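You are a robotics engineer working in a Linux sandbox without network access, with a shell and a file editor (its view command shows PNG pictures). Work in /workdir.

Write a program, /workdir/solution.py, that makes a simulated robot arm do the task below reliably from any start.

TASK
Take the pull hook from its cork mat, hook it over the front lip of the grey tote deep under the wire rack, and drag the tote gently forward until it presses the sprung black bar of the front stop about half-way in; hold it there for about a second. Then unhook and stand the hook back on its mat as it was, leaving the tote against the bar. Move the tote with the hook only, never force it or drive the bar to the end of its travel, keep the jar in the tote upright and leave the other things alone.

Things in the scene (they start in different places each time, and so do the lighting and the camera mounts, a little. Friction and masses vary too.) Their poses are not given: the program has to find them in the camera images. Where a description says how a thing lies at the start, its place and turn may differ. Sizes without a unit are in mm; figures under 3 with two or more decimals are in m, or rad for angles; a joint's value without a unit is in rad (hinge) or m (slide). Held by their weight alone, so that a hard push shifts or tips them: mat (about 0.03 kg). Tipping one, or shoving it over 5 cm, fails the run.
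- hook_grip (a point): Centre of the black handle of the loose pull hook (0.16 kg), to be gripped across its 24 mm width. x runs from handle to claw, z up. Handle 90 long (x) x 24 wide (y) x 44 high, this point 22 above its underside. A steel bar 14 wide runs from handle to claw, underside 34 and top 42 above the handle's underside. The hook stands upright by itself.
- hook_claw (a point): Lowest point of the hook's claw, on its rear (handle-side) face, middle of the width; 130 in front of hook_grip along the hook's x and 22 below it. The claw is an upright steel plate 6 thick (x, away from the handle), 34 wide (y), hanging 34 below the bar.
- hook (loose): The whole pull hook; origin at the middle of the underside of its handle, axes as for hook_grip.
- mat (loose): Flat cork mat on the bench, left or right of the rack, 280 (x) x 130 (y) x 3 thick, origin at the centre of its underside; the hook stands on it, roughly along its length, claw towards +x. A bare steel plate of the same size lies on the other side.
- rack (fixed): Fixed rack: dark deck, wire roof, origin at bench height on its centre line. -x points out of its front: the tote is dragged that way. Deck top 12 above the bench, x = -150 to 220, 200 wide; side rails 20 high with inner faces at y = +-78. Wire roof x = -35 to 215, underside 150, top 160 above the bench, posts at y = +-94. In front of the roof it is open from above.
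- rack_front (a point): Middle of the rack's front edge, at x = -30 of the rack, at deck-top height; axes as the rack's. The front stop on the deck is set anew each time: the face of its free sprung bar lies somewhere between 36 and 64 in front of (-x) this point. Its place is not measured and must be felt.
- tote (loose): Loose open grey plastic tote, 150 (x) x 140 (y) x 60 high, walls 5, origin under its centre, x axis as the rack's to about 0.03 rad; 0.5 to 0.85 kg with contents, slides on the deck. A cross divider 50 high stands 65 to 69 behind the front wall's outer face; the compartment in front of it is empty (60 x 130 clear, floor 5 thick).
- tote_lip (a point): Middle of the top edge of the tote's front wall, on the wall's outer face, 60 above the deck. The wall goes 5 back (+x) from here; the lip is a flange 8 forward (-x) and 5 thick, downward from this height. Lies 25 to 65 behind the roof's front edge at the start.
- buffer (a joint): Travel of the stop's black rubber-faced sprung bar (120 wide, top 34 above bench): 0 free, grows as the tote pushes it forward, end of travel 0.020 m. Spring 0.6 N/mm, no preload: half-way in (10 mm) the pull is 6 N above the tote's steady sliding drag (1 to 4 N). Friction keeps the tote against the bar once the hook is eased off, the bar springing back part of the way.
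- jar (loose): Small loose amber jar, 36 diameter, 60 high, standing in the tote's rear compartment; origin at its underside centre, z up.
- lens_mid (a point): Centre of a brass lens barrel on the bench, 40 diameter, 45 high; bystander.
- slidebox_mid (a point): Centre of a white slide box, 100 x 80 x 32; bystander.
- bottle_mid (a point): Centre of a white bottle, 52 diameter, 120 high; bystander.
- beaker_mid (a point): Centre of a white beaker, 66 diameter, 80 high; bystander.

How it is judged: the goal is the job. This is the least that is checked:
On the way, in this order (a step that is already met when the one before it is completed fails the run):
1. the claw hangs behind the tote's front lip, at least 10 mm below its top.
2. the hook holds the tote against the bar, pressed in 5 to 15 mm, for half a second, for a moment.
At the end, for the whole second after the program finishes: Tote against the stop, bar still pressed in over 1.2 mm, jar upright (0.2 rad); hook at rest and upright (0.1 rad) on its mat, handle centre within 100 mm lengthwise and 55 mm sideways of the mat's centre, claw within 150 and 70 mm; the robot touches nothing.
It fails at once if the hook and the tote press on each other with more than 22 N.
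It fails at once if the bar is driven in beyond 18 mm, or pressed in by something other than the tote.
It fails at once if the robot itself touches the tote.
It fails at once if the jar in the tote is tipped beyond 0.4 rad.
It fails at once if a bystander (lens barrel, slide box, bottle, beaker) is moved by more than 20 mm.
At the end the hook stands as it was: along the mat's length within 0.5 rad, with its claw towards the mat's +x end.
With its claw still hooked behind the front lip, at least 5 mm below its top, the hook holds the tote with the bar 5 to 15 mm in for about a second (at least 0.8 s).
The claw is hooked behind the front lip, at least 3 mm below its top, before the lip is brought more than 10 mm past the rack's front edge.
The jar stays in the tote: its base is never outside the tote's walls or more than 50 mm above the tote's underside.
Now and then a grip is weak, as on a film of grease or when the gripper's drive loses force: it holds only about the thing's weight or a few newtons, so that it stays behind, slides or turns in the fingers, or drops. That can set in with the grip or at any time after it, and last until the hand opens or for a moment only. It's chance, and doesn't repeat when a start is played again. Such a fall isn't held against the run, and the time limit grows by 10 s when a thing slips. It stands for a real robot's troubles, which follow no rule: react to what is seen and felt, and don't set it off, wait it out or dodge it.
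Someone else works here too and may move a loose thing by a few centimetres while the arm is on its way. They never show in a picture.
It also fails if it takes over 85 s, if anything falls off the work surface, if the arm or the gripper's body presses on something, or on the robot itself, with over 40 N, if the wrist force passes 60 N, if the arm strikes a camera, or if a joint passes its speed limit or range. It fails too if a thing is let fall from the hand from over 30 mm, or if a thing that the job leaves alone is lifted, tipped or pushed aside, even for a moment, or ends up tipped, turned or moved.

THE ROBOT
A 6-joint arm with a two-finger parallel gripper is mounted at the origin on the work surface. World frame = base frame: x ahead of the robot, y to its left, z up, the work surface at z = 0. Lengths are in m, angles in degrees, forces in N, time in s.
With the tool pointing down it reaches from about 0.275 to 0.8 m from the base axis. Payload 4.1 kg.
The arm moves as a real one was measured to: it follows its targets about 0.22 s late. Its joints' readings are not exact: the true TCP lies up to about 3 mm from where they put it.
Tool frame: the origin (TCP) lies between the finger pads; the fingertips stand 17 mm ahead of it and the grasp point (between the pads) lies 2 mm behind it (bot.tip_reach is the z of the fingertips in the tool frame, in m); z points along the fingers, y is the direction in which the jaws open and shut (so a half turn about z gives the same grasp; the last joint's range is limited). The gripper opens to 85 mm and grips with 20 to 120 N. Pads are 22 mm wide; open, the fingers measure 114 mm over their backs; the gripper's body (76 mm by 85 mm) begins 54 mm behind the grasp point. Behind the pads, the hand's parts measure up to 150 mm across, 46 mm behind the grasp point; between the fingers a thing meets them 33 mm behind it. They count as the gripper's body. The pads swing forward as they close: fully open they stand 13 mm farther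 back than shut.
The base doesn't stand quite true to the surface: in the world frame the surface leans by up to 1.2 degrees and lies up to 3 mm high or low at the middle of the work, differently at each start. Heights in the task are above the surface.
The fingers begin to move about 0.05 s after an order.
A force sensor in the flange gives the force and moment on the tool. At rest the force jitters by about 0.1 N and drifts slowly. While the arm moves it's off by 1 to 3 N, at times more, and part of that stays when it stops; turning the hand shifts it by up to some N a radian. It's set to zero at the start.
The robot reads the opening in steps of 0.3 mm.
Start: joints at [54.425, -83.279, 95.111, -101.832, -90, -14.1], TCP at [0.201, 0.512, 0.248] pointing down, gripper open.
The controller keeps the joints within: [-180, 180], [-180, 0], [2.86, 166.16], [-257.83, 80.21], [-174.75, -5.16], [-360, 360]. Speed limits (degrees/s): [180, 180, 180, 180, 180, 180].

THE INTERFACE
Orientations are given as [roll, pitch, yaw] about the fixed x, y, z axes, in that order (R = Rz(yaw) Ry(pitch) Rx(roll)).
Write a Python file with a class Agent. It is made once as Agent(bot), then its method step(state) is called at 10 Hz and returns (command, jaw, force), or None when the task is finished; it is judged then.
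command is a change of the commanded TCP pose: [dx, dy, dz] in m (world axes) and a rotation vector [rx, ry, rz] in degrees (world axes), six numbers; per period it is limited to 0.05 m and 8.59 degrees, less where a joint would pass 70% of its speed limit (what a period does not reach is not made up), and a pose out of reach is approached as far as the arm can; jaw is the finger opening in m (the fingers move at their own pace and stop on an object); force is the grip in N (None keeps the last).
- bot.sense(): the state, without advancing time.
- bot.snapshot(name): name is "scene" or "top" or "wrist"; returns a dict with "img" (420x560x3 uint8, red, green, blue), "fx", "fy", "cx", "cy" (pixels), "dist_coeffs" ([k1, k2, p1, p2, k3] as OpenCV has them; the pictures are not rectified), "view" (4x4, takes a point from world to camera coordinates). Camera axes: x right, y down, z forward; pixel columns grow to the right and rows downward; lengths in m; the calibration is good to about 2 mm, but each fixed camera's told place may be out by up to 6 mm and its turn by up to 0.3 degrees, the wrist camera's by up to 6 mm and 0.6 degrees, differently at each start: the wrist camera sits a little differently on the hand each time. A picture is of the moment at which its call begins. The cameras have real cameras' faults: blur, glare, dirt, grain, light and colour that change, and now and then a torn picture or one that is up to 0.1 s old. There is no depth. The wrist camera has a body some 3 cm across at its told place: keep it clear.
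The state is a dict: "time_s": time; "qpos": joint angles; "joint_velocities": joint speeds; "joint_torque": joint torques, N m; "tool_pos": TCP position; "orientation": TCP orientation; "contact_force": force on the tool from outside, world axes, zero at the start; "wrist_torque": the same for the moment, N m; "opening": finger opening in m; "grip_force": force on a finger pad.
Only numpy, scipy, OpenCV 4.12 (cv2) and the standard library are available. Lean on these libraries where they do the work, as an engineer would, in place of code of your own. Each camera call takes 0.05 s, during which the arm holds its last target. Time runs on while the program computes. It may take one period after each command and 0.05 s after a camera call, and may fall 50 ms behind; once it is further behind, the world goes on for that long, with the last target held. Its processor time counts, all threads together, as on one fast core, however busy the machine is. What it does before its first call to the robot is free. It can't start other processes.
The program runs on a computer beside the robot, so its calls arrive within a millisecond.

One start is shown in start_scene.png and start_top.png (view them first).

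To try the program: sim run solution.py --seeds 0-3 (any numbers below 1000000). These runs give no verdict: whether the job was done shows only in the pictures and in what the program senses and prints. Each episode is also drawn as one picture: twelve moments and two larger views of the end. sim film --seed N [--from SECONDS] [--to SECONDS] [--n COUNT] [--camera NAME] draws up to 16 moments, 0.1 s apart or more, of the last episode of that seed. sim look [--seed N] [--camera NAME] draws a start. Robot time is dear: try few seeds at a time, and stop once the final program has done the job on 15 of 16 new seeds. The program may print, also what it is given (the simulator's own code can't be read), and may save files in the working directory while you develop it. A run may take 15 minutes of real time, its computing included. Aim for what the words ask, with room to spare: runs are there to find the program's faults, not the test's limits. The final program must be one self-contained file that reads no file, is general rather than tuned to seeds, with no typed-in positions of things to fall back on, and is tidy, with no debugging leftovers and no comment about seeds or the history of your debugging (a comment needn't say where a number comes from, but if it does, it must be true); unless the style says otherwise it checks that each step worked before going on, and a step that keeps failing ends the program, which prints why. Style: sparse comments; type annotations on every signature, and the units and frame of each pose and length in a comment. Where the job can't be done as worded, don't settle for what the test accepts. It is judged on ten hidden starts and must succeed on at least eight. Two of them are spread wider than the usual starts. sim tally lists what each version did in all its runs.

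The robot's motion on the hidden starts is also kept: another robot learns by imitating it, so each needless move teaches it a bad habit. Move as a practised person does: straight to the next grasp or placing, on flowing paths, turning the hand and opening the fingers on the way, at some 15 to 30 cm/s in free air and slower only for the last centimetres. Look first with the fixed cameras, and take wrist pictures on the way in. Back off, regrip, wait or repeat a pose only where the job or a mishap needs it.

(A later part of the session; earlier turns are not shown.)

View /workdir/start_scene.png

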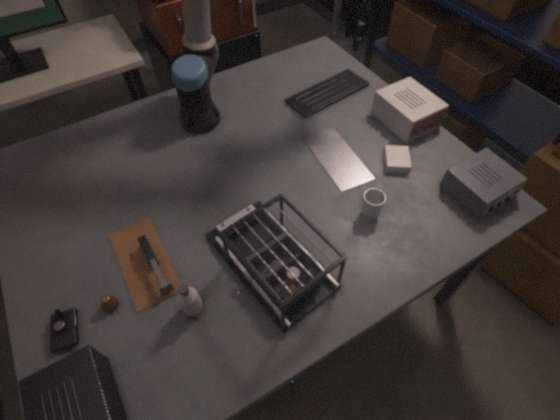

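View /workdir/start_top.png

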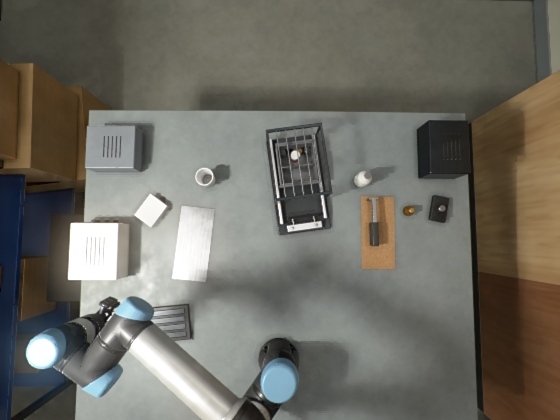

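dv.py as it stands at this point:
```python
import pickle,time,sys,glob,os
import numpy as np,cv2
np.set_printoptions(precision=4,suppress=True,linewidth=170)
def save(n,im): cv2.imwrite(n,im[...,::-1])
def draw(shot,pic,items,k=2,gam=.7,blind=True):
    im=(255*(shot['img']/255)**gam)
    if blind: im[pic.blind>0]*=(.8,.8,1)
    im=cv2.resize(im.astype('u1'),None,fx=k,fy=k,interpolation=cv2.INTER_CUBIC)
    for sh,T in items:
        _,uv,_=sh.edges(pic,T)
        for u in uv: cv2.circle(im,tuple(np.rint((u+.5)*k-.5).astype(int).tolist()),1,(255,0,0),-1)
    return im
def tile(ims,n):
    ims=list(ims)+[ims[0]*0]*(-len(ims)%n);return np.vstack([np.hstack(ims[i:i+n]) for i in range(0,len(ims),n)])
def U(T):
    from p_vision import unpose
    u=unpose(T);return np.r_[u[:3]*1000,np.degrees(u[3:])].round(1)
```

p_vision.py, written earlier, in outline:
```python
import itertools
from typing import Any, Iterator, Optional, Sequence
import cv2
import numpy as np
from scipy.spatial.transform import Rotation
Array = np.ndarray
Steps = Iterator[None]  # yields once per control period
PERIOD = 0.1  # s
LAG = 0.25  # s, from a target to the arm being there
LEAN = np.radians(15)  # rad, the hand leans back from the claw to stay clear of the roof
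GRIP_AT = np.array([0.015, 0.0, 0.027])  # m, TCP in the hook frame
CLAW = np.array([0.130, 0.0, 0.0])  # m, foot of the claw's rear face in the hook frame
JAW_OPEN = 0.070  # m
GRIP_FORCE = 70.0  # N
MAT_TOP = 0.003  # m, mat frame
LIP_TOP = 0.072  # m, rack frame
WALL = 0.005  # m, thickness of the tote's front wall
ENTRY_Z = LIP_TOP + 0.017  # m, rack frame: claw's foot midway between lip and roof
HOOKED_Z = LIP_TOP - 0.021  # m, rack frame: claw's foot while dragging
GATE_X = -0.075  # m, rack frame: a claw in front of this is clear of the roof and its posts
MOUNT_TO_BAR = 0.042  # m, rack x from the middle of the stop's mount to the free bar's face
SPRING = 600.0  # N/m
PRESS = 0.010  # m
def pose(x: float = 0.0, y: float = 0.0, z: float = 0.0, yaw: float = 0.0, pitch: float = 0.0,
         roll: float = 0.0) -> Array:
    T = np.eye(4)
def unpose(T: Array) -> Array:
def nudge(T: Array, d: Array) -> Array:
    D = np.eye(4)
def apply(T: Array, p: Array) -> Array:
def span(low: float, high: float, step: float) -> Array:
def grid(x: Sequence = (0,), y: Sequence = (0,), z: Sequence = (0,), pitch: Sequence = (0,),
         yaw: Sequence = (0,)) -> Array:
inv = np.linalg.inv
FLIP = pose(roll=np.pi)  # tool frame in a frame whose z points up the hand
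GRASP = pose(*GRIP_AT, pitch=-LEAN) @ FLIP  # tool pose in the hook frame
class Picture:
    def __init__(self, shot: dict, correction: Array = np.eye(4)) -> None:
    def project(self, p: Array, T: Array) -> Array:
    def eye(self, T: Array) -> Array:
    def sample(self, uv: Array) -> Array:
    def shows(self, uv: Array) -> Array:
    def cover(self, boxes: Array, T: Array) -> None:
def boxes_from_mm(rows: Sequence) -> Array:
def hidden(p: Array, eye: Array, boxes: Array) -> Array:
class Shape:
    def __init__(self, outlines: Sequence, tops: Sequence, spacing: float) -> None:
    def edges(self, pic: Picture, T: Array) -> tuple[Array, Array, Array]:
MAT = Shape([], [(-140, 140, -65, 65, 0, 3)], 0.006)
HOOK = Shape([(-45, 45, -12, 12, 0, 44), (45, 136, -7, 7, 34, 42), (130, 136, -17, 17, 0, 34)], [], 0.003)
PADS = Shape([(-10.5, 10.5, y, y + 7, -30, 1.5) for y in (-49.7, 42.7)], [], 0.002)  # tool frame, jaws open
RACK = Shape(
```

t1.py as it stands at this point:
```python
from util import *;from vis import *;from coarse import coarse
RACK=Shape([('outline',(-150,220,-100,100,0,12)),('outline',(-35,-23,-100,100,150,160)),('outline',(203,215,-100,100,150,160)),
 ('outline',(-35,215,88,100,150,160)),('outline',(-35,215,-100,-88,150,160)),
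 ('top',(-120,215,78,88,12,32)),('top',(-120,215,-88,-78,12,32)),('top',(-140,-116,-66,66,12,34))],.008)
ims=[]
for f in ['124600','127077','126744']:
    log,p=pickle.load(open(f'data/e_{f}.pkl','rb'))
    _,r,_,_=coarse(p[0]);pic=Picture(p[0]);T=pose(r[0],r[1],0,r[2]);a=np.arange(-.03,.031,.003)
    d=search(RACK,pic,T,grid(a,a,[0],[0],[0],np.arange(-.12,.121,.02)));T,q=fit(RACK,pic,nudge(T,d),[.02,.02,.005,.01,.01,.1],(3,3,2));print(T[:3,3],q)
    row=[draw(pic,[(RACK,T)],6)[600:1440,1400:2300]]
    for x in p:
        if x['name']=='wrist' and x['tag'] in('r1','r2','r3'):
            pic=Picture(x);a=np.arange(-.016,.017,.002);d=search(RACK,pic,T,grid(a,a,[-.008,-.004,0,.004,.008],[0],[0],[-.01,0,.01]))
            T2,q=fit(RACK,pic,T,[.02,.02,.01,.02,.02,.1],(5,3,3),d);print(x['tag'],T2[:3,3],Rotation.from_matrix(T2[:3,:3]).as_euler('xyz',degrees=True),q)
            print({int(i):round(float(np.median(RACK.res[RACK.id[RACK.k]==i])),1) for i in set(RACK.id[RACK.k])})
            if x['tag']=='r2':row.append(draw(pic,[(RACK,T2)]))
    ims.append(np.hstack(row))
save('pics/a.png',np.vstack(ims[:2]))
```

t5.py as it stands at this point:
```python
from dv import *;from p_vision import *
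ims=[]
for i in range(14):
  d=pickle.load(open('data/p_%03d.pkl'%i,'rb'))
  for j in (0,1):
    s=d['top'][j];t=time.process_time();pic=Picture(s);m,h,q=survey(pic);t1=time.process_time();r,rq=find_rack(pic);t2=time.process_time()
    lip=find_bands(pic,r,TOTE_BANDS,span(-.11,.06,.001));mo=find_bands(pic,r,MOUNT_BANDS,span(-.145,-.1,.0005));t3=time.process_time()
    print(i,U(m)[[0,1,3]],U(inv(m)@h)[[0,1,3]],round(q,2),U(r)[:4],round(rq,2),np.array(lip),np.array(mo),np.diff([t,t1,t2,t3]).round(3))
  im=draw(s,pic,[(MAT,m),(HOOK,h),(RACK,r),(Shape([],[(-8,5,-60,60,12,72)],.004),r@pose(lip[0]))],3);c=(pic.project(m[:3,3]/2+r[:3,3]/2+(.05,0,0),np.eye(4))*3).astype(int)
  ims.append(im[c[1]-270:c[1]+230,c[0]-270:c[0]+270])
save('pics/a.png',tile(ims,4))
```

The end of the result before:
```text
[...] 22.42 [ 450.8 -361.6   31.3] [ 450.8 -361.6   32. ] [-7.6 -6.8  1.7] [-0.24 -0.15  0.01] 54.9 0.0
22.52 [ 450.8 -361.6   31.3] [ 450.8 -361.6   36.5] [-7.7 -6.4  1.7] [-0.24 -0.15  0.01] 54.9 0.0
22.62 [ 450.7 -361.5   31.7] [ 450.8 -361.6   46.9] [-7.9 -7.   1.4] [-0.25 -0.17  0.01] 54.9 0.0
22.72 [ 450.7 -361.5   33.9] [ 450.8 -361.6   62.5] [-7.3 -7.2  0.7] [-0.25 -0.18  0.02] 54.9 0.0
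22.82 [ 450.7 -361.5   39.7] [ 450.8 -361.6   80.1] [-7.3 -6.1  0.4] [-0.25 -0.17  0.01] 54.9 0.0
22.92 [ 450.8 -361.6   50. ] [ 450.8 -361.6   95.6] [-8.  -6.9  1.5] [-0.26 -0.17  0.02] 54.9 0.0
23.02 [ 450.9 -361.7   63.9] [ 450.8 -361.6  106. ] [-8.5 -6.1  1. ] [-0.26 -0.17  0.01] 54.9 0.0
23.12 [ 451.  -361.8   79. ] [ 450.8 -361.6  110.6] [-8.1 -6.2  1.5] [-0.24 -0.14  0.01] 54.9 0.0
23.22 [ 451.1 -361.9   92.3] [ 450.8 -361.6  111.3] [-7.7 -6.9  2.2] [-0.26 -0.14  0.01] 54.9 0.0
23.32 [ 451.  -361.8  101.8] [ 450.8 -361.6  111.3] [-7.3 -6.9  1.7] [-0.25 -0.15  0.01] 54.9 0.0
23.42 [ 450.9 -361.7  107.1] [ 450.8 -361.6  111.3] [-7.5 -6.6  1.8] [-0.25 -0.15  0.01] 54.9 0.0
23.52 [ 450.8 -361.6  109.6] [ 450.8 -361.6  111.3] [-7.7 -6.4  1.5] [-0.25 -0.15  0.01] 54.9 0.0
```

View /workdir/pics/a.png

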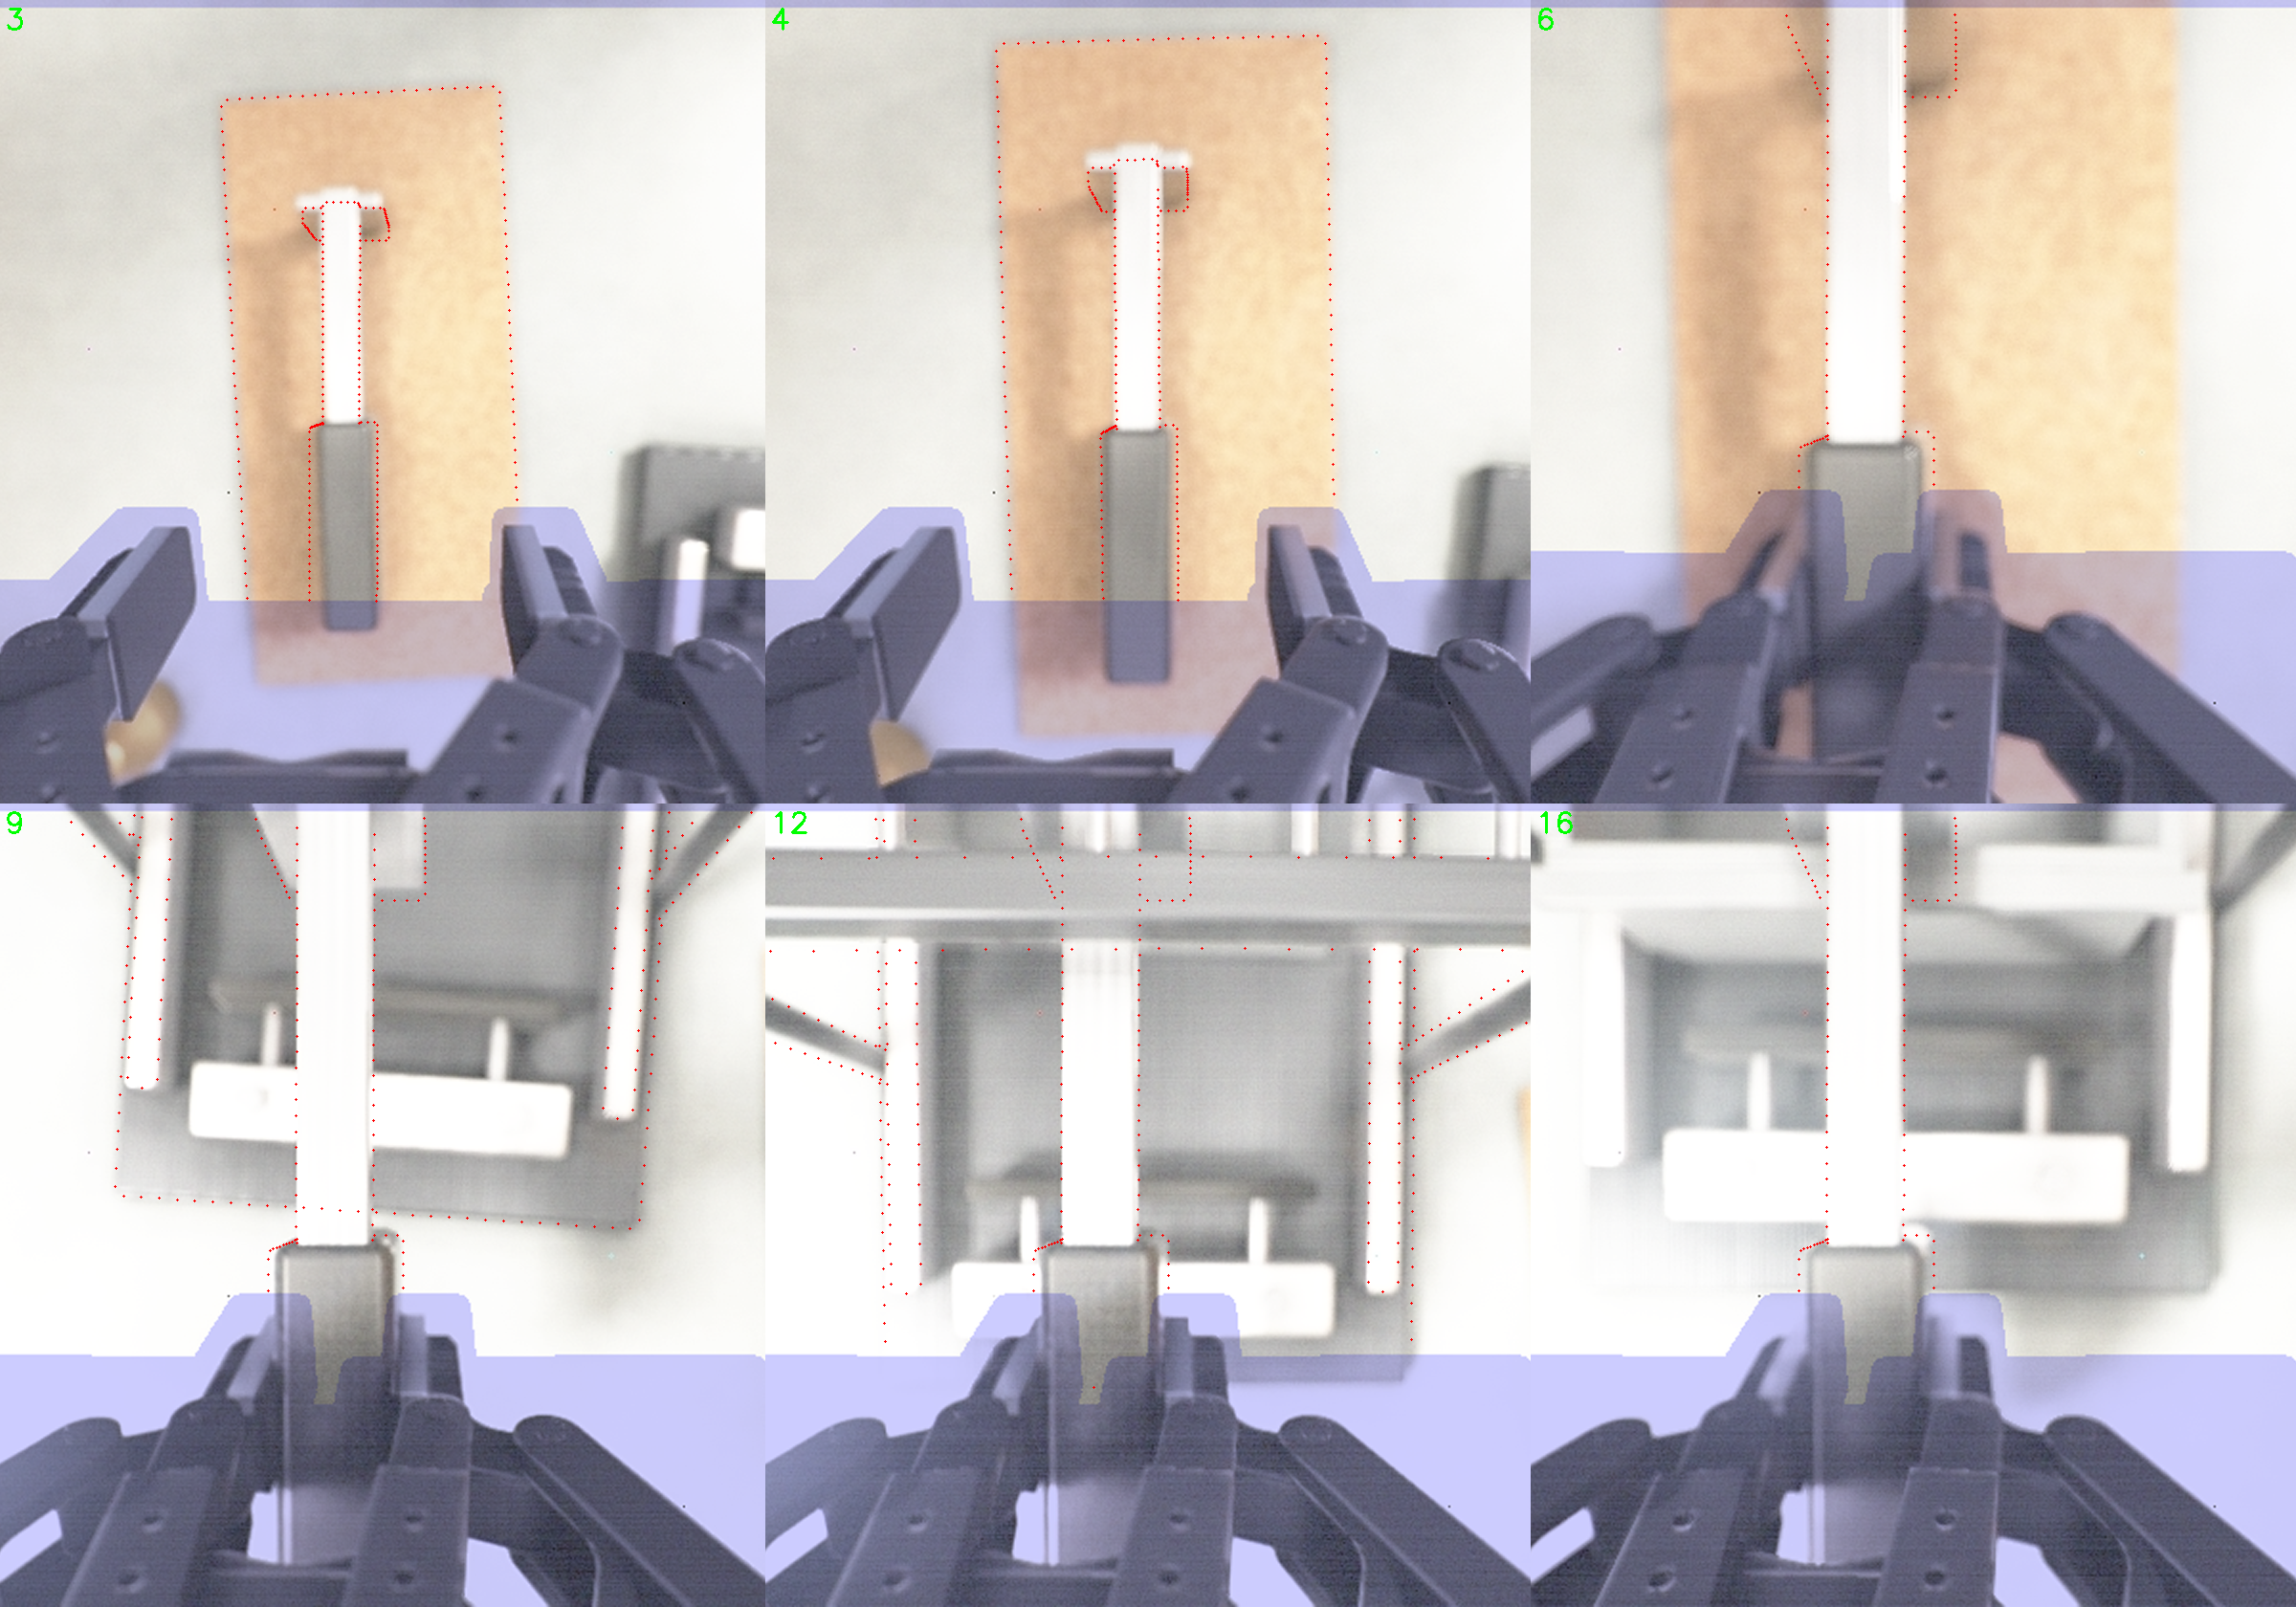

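```bash
cd /workdir; cat > t6.py <<'E'
from dv import *;from p_vision import *
def ro(s,pic,T,z,x=(-.06,.15),y=(-.035,.035),res=.00025):
    xs=np.arange(x[1],x[0],-res);ys=np.arange(y[1],y[0],-res);Y,X=np.meshgrid(ys,xs)
    uv=pic.project(np.stack([X,Y,X*0+z],-1),T).astype('f4');im=cv2.remap((255*(s['img']/255)**.8).astype('u1'),uv,None,cv2.INTER_CUBIC)
    for v in (-.045,.045,.13,.136):
        r=int(round((x[1]-v)/res));im[r:r+1,::4]=(255,0,0)
    for v in (-.017,-.012,-.007,.007,.012,.017):
        r=int(round((y[1]-v)/res));im[::6,r]=(255,0,0)
    return im
H=Shape([],[(-44,44,-11.5,11.5,0,43),(44,136,-7,7,34,42),(130,136,-17,17,0,34)],.003)
ims=[]
for f in ['124600','127077','126744']:
    log,p=pickle.load(open(f'data/e_{f}.pkl','rb'))
    mat,hook,_=survey(Picture(p[0]))
    for s in p:
        if s['tag'] in('h150','h90'):
            pic=Picture(s);m,q=find_mat(pic,mat,(-.22,.22),(-.15,.15),.2);u=unpose(inv(mat)@hook);h=m@pose(u[0],u[1],.003,u[3])
            h,hq=fit(H,pic,h,(0.02, 0.02, 0.0003, 0.001, 0.001, 0.2),search(H,pic,h,grid(span(-.008,.008,.001),span(-.008,.008,.001),yaw=span(-.04,.04,.01))))
            print(U(m),q,U(inv(m)@h),hq);ims.append(ro(s,pic,h,.042))
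save('pics/a.png',np.hstack(ims))
E
python3 t6.py
```

View /workdir/pics/a.png

```text
[ 411.1 -349.6    1.2   -1.2   -0.     0. ] 0.918197751045227 [ 52.8 -10.6   3.1 178.5  -0.    0. ] 0.8106411695480347
[ 401.4 -348.9    0.6   -1.2    0.1   -0.1] 0.7573850750923157 [ 61.5 -10.9   3.  178.5  -0.    0. ] 0.7309727668762207
[422.5 230.4   3.1  -4.1   0.3  -0.1] 0.7750686407089233 [-27.1   1.1   3.1  -5.9  -0.    0. ] 0.81158047914505
[462.7 227.4   2.4  -4.2   0.3   0. ] 0.7239847779273987 [-25.7  -2.9   3.   -5.8  -0.   -0. ] 0.49349796772003174
[446.5 436.1   4.5  -5.8   0.2   0.1] 0.903003990650177 [-59.    3.7   3.   -5.8  -0.   -0. ] 0.8102089166641235
[460.7 435.1   3.6  -5.9   0.1   0. ] 0.7587615847587585 [-65.1   2.9   3.   -6.    0.   -0. ] 0.502426266670227
```

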